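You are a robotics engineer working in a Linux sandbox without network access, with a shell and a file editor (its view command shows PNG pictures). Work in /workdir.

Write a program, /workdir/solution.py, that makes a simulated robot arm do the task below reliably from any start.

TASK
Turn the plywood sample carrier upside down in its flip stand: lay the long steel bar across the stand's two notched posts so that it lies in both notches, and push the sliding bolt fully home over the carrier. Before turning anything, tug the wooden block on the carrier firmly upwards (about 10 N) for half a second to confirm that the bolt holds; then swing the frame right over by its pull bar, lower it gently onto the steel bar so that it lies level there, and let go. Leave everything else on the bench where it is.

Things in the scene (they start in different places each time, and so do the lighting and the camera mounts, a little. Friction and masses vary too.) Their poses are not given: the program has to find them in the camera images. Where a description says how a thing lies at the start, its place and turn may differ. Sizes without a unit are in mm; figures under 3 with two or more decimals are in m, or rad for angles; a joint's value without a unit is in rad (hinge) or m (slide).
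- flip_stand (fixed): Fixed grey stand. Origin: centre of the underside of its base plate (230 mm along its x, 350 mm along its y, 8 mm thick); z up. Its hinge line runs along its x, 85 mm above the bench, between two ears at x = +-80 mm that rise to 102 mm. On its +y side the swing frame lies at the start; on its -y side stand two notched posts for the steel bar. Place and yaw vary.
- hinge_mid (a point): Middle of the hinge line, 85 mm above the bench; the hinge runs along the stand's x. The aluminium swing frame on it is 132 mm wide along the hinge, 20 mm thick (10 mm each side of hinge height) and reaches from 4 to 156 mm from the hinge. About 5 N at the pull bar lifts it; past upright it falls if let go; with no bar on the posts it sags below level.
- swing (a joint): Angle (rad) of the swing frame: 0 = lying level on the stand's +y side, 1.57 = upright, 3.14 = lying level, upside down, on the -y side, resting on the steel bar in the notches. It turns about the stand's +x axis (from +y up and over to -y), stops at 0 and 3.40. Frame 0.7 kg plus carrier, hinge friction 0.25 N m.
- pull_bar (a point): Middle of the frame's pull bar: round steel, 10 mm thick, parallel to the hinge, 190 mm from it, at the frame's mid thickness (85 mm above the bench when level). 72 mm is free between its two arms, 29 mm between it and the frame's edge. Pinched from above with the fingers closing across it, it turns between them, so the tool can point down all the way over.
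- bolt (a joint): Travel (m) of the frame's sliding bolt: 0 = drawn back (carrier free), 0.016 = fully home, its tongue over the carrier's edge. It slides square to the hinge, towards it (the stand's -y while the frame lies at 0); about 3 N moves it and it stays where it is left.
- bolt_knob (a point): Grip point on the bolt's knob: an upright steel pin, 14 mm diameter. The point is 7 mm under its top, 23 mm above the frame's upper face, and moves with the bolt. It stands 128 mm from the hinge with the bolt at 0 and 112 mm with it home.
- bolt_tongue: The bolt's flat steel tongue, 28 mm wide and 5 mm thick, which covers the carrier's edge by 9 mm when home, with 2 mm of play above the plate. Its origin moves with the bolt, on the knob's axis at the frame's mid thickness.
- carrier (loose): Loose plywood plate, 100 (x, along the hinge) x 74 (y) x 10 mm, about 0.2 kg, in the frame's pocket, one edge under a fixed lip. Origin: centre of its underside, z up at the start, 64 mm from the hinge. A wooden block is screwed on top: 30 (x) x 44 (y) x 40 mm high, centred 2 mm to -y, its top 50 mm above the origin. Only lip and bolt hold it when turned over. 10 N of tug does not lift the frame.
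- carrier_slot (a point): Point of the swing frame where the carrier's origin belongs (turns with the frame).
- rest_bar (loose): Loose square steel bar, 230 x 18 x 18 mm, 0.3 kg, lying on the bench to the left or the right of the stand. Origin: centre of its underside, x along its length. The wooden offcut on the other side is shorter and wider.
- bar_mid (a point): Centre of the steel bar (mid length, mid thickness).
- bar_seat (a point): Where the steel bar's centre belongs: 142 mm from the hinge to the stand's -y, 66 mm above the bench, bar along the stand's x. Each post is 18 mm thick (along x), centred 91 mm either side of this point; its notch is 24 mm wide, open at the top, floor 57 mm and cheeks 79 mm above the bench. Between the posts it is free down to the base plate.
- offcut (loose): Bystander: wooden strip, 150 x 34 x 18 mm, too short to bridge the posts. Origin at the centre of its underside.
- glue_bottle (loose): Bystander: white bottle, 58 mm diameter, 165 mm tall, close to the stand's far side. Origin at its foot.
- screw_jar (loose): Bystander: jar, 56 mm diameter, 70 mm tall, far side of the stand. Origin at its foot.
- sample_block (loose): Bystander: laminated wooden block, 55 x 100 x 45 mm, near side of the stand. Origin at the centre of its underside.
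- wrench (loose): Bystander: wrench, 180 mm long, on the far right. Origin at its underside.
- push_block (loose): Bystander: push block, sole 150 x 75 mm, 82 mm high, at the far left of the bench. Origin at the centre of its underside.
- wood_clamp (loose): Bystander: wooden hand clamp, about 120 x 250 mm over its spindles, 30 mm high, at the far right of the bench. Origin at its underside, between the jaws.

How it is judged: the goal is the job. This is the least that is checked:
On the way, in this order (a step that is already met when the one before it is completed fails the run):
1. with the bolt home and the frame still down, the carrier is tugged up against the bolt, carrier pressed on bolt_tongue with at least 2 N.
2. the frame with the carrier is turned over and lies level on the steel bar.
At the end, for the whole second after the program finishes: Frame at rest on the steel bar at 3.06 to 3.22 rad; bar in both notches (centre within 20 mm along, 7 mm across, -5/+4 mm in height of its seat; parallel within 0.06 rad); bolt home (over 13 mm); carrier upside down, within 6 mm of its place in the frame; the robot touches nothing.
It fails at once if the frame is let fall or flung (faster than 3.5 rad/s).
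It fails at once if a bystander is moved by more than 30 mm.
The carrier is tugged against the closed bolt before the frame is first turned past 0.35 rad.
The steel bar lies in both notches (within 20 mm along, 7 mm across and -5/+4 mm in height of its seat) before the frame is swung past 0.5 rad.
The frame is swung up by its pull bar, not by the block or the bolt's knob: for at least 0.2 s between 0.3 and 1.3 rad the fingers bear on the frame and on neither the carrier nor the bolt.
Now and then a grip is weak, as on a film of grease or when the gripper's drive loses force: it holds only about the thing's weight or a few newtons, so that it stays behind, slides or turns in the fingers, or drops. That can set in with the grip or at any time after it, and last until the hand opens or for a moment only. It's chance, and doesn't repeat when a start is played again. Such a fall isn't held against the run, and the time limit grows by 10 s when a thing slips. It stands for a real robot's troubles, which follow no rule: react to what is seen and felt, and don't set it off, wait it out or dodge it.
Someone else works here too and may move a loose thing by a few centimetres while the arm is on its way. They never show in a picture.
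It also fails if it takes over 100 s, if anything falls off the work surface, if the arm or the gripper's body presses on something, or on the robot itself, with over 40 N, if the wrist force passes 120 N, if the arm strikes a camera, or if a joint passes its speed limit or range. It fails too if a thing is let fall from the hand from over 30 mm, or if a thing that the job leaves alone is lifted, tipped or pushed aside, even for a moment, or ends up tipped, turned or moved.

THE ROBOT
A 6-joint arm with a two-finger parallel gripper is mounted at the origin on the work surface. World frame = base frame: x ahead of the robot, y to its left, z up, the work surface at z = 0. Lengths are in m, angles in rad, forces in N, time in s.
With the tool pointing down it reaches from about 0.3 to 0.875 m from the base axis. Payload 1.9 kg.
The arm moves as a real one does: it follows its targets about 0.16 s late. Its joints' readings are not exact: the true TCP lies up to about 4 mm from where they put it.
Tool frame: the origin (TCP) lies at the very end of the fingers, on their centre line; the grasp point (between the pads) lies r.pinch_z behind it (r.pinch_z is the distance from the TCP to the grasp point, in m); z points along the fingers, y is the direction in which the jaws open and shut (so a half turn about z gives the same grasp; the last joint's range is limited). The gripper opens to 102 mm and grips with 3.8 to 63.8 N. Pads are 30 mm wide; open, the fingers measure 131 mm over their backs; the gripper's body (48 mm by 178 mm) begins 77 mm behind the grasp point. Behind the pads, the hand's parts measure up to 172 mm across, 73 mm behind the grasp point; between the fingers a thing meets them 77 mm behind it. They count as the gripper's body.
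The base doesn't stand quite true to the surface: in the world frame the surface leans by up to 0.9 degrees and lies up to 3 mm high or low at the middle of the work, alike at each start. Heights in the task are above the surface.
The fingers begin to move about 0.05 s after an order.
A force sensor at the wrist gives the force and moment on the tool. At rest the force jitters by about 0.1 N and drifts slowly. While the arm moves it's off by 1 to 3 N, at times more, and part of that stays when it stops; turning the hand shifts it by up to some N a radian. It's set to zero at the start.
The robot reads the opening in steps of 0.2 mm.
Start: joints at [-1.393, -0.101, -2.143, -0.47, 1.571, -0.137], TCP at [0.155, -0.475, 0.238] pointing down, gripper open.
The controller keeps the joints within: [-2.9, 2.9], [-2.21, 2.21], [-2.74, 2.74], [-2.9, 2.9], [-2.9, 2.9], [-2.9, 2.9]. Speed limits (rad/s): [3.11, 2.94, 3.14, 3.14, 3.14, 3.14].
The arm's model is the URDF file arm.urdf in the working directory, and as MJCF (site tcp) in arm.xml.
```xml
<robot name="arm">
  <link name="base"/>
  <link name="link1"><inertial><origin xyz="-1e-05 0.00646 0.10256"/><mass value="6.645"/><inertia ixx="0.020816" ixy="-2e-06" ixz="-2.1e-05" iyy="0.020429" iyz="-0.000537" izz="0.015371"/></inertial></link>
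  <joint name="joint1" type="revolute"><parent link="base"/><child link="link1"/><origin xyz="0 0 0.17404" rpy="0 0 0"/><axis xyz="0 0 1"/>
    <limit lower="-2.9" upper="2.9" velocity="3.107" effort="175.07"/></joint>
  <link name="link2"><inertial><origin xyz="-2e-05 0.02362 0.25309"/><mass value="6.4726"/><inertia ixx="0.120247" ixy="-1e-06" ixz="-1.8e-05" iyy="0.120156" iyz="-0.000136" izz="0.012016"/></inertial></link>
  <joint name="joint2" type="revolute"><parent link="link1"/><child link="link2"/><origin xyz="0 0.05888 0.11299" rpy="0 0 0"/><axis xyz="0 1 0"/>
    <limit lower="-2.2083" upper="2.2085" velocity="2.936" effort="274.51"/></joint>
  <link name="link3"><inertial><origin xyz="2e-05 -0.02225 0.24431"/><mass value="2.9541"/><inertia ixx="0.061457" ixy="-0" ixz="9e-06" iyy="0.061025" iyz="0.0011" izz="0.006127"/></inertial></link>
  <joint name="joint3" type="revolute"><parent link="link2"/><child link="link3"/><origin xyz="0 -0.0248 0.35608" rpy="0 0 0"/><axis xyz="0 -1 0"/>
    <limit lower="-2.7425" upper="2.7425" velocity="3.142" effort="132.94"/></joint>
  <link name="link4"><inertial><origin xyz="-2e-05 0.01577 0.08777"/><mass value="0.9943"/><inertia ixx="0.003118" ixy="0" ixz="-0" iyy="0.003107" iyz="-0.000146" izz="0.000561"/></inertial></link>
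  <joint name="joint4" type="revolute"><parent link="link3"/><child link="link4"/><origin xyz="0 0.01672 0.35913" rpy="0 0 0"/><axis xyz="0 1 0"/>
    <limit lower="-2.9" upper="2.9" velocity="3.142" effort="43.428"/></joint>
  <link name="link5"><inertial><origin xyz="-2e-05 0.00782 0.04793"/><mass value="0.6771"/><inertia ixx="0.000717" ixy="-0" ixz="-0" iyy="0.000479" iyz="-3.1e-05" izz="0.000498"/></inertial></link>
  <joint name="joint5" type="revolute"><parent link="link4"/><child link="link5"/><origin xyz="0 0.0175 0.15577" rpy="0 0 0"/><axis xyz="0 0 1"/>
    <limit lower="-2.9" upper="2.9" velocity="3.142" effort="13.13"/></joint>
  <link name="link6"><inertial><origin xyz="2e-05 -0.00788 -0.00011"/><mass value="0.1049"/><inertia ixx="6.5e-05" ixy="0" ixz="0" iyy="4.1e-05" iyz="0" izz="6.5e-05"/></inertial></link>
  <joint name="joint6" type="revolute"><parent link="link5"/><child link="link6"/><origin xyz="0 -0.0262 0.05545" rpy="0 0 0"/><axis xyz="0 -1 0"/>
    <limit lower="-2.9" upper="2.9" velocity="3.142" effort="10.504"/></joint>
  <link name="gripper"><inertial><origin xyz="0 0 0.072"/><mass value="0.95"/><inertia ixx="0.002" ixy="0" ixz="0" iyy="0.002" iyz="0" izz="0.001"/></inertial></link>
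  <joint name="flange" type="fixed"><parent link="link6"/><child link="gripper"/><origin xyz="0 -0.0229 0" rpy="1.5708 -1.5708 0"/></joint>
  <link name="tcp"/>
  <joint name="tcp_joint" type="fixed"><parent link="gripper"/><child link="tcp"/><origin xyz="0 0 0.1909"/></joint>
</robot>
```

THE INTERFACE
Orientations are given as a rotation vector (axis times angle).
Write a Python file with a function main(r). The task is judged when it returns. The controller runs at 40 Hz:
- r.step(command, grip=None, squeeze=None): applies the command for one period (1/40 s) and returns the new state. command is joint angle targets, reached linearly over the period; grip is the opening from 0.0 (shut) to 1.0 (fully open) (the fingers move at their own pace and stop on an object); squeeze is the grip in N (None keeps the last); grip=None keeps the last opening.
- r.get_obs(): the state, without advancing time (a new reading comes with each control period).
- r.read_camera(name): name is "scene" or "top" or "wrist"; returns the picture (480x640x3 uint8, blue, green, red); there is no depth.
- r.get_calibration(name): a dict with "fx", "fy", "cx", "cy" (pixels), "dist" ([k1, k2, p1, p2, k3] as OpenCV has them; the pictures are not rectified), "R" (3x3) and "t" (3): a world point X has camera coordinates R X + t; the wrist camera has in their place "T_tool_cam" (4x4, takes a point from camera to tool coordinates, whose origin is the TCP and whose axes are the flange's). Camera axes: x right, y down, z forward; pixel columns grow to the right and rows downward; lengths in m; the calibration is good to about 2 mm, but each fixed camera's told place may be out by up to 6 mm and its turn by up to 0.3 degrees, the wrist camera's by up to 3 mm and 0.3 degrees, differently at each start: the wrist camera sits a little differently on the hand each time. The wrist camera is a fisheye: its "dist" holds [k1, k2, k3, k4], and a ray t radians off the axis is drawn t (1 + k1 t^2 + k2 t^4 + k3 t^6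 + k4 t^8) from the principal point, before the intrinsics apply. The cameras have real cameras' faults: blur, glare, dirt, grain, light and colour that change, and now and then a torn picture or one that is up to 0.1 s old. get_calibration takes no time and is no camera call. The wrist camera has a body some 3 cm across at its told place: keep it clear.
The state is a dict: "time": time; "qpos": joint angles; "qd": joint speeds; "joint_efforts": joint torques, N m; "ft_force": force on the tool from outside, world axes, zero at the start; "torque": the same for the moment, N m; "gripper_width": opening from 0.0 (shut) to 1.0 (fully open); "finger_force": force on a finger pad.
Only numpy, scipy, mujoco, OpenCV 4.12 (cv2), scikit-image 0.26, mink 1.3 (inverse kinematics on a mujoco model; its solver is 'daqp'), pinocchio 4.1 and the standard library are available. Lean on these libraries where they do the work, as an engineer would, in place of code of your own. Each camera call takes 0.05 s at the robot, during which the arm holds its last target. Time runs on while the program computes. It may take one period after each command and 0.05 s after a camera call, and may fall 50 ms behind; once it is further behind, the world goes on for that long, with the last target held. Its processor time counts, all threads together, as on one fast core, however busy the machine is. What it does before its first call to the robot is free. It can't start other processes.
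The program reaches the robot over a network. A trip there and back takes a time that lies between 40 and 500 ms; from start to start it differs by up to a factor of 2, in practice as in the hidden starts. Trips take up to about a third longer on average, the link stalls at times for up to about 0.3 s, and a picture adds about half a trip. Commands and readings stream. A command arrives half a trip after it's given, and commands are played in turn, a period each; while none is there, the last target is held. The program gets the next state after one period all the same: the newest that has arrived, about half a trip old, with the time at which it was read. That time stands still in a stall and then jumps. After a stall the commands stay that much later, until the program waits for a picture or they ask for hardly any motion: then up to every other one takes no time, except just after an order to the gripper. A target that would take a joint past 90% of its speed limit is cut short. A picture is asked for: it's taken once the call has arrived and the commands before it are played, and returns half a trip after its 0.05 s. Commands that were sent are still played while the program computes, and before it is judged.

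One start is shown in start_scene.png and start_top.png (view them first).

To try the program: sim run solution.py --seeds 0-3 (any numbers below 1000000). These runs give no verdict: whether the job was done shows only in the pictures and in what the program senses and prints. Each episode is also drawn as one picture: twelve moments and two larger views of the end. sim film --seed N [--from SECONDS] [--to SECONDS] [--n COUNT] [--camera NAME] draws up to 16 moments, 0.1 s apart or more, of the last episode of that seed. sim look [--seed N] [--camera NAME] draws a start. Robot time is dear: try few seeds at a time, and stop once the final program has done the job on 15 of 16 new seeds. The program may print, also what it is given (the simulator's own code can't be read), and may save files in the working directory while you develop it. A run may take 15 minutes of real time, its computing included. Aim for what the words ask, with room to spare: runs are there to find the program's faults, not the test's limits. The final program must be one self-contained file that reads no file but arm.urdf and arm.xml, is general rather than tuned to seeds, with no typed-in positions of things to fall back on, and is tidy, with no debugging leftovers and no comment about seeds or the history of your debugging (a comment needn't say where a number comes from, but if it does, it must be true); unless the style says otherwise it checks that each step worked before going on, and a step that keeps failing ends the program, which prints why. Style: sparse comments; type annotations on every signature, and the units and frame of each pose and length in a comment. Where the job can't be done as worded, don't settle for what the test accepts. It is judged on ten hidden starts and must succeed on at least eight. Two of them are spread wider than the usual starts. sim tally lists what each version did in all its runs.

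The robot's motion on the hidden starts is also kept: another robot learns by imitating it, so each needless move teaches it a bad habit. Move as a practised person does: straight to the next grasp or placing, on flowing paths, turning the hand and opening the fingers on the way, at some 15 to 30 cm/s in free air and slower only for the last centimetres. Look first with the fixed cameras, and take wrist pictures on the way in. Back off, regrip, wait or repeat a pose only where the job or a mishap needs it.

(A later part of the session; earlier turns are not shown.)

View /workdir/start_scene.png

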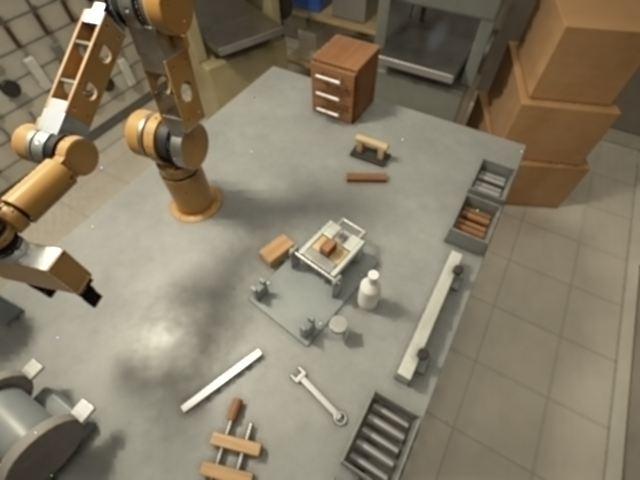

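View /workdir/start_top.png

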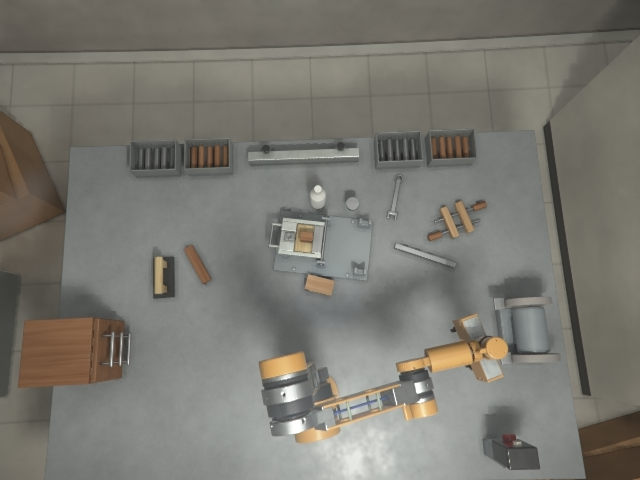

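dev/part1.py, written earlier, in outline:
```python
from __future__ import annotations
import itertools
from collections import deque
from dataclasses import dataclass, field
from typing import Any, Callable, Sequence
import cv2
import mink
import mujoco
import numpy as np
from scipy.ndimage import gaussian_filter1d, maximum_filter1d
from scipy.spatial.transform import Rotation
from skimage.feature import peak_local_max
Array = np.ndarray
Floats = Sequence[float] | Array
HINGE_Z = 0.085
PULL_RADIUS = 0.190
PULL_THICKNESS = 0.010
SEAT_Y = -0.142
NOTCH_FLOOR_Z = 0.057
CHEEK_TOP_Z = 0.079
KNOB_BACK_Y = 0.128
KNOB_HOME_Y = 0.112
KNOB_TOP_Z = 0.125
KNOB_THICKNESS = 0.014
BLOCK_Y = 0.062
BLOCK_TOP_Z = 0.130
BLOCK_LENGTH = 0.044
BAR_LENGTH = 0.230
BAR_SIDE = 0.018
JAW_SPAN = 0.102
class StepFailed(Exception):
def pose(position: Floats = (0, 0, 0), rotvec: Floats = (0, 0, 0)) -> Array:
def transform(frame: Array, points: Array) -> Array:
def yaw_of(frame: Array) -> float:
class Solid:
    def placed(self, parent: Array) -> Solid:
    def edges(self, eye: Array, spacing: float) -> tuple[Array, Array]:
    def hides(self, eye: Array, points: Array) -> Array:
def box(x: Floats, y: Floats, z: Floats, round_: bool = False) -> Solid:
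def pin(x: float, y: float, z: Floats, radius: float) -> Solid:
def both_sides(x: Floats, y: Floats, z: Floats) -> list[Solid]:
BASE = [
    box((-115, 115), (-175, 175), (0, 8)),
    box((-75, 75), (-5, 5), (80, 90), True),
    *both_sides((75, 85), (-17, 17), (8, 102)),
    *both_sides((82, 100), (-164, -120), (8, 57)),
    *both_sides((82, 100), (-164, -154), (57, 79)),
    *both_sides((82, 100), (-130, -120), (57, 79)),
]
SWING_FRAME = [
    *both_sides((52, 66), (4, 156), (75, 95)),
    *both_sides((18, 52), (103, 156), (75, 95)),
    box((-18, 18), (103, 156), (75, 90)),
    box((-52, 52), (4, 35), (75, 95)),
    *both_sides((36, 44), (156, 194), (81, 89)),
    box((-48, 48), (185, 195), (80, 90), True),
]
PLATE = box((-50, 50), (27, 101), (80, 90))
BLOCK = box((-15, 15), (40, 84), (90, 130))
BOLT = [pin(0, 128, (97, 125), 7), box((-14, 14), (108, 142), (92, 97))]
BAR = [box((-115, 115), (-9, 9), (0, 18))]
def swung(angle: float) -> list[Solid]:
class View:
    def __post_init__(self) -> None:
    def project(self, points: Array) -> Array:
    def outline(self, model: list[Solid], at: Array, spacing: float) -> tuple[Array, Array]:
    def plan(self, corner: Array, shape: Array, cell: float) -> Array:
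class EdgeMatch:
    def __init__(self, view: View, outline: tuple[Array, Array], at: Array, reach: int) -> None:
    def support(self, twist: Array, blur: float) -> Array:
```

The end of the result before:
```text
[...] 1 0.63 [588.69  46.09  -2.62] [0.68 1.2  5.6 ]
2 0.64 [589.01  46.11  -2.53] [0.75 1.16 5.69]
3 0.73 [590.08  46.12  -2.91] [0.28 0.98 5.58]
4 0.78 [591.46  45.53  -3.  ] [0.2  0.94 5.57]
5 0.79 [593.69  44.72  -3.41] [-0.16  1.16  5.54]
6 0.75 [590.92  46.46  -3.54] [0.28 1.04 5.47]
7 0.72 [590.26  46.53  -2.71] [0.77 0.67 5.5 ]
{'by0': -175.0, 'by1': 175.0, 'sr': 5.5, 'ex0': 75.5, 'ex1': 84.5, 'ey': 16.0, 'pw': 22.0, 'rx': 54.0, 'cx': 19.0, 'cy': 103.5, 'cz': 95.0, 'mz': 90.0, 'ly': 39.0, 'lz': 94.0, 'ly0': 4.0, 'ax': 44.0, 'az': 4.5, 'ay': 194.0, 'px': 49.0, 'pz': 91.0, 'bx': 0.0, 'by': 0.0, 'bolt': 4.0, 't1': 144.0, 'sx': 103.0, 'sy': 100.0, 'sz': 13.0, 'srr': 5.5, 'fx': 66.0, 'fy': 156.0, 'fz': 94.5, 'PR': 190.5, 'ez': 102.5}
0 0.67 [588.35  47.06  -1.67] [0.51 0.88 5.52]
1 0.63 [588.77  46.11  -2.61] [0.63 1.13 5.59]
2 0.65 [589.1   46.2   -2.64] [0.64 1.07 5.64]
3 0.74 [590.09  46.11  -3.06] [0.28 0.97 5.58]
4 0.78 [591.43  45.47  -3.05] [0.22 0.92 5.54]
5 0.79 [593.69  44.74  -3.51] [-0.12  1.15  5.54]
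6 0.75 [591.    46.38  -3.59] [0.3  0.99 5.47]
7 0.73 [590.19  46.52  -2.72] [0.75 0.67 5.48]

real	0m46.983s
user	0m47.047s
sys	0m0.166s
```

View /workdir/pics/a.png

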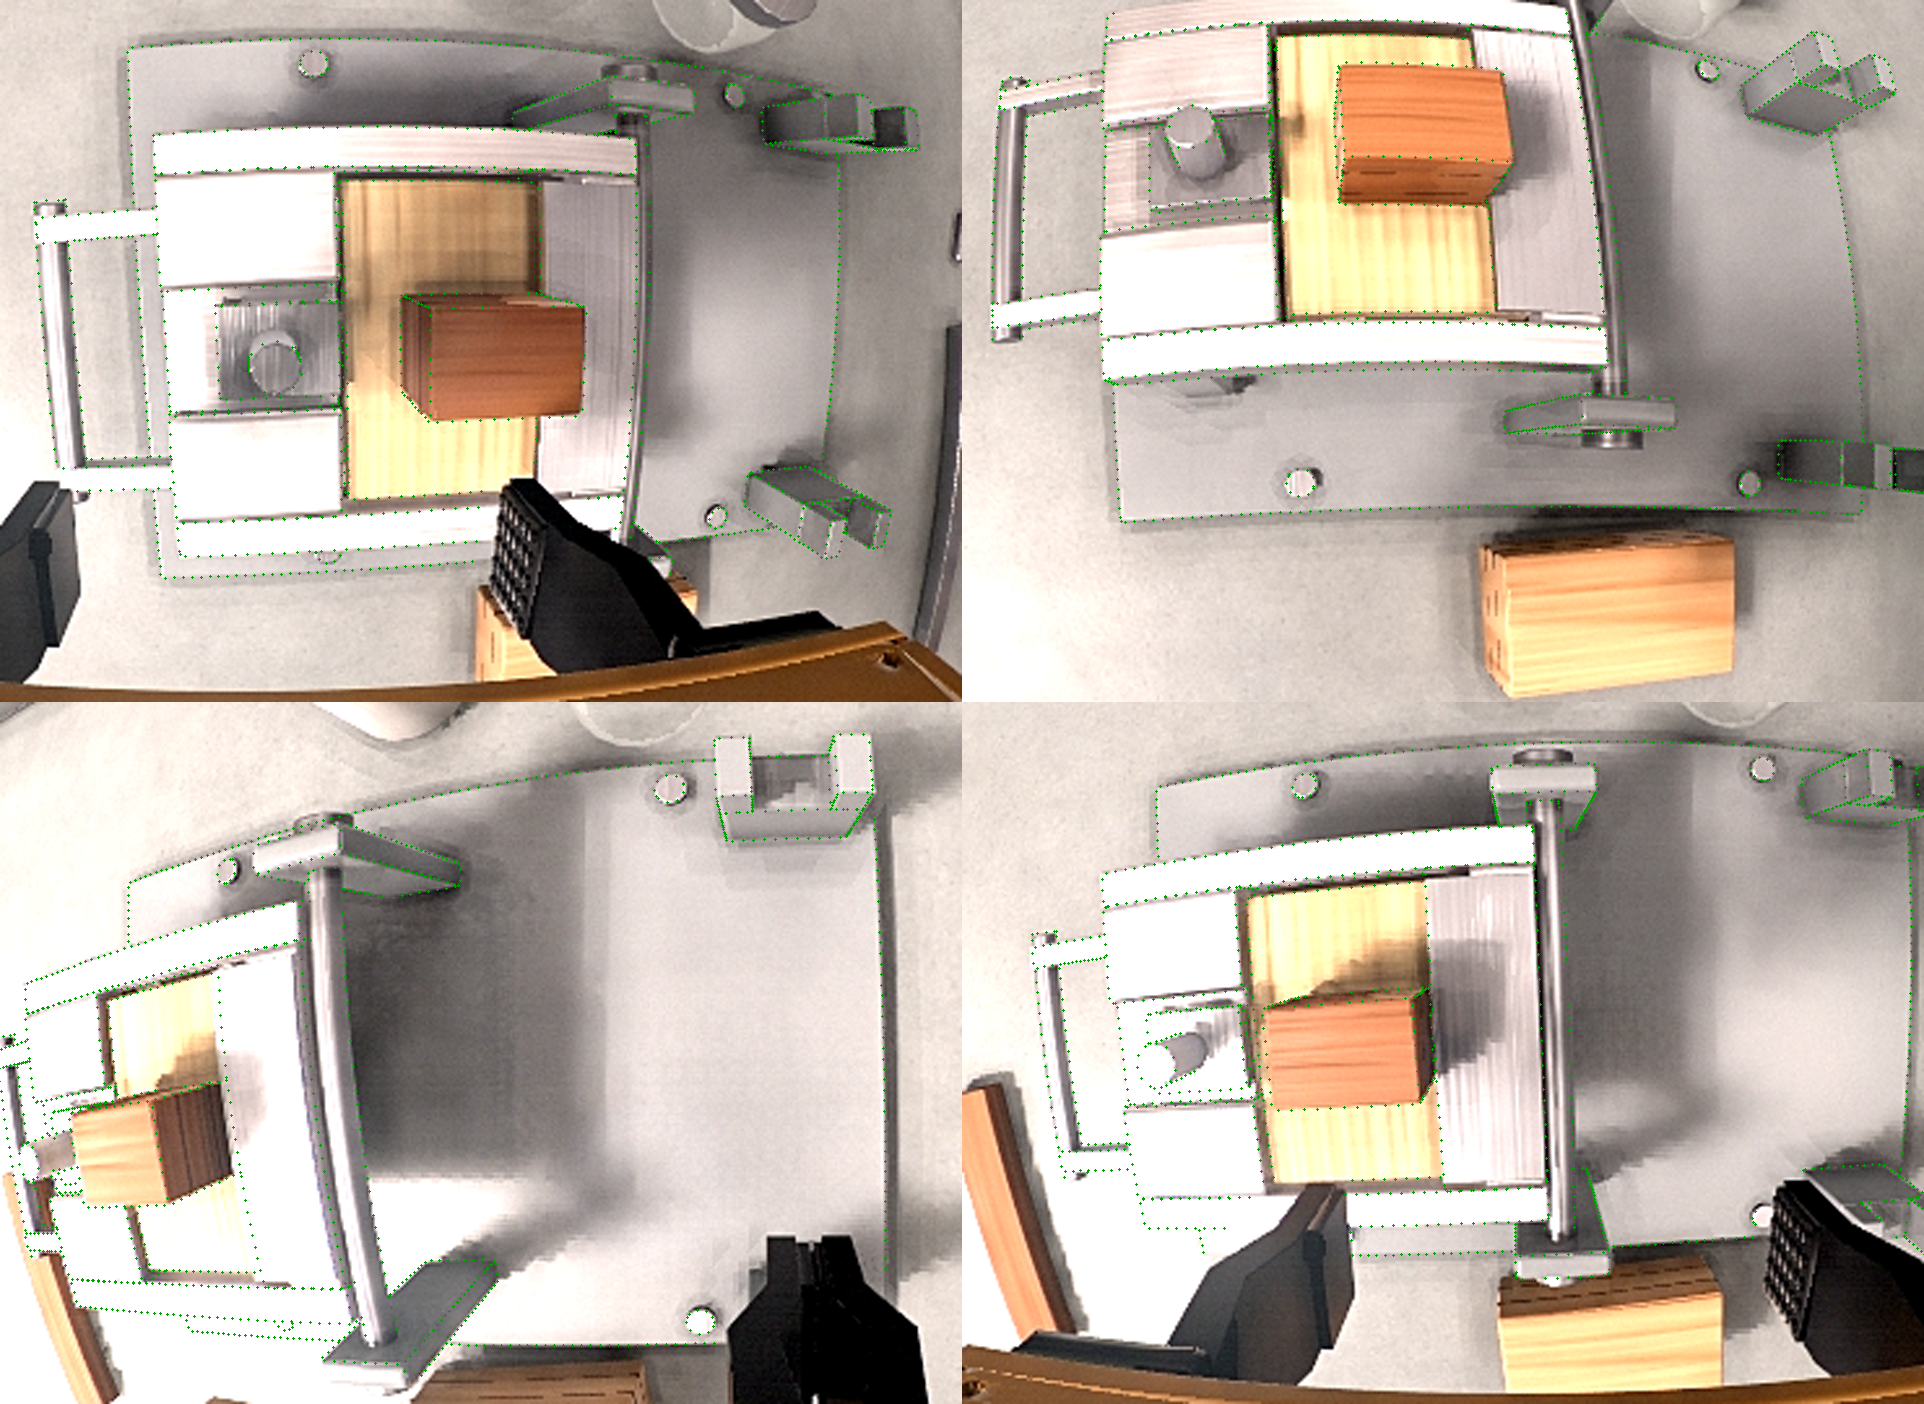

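```bash
cd /workdir; cat > dev/fing.py <<'E'
import sys,pickle;sys.path.insert(0,'dev')
from part1 import *
c,pics,log=pickle.load(open('data/p1.pkl','rb'))
f=6
rows=[]
for im in [pics[0][0],pics[1][0],pics[2][0],cv2.imread('looks/wrist_10.png')]:
    im=cv2.resize((255*(im[262:342,170:490]/255.)**.5).astype('u1'),None,fx=f,fy=f,interpolation=cv2.INTER_CUBIC);rows.append(im)
cv2.imwrite('pics/a.png',np.vstack(rows))
E
python3 dev/fing.py
```

View /workdir/pics/a.png

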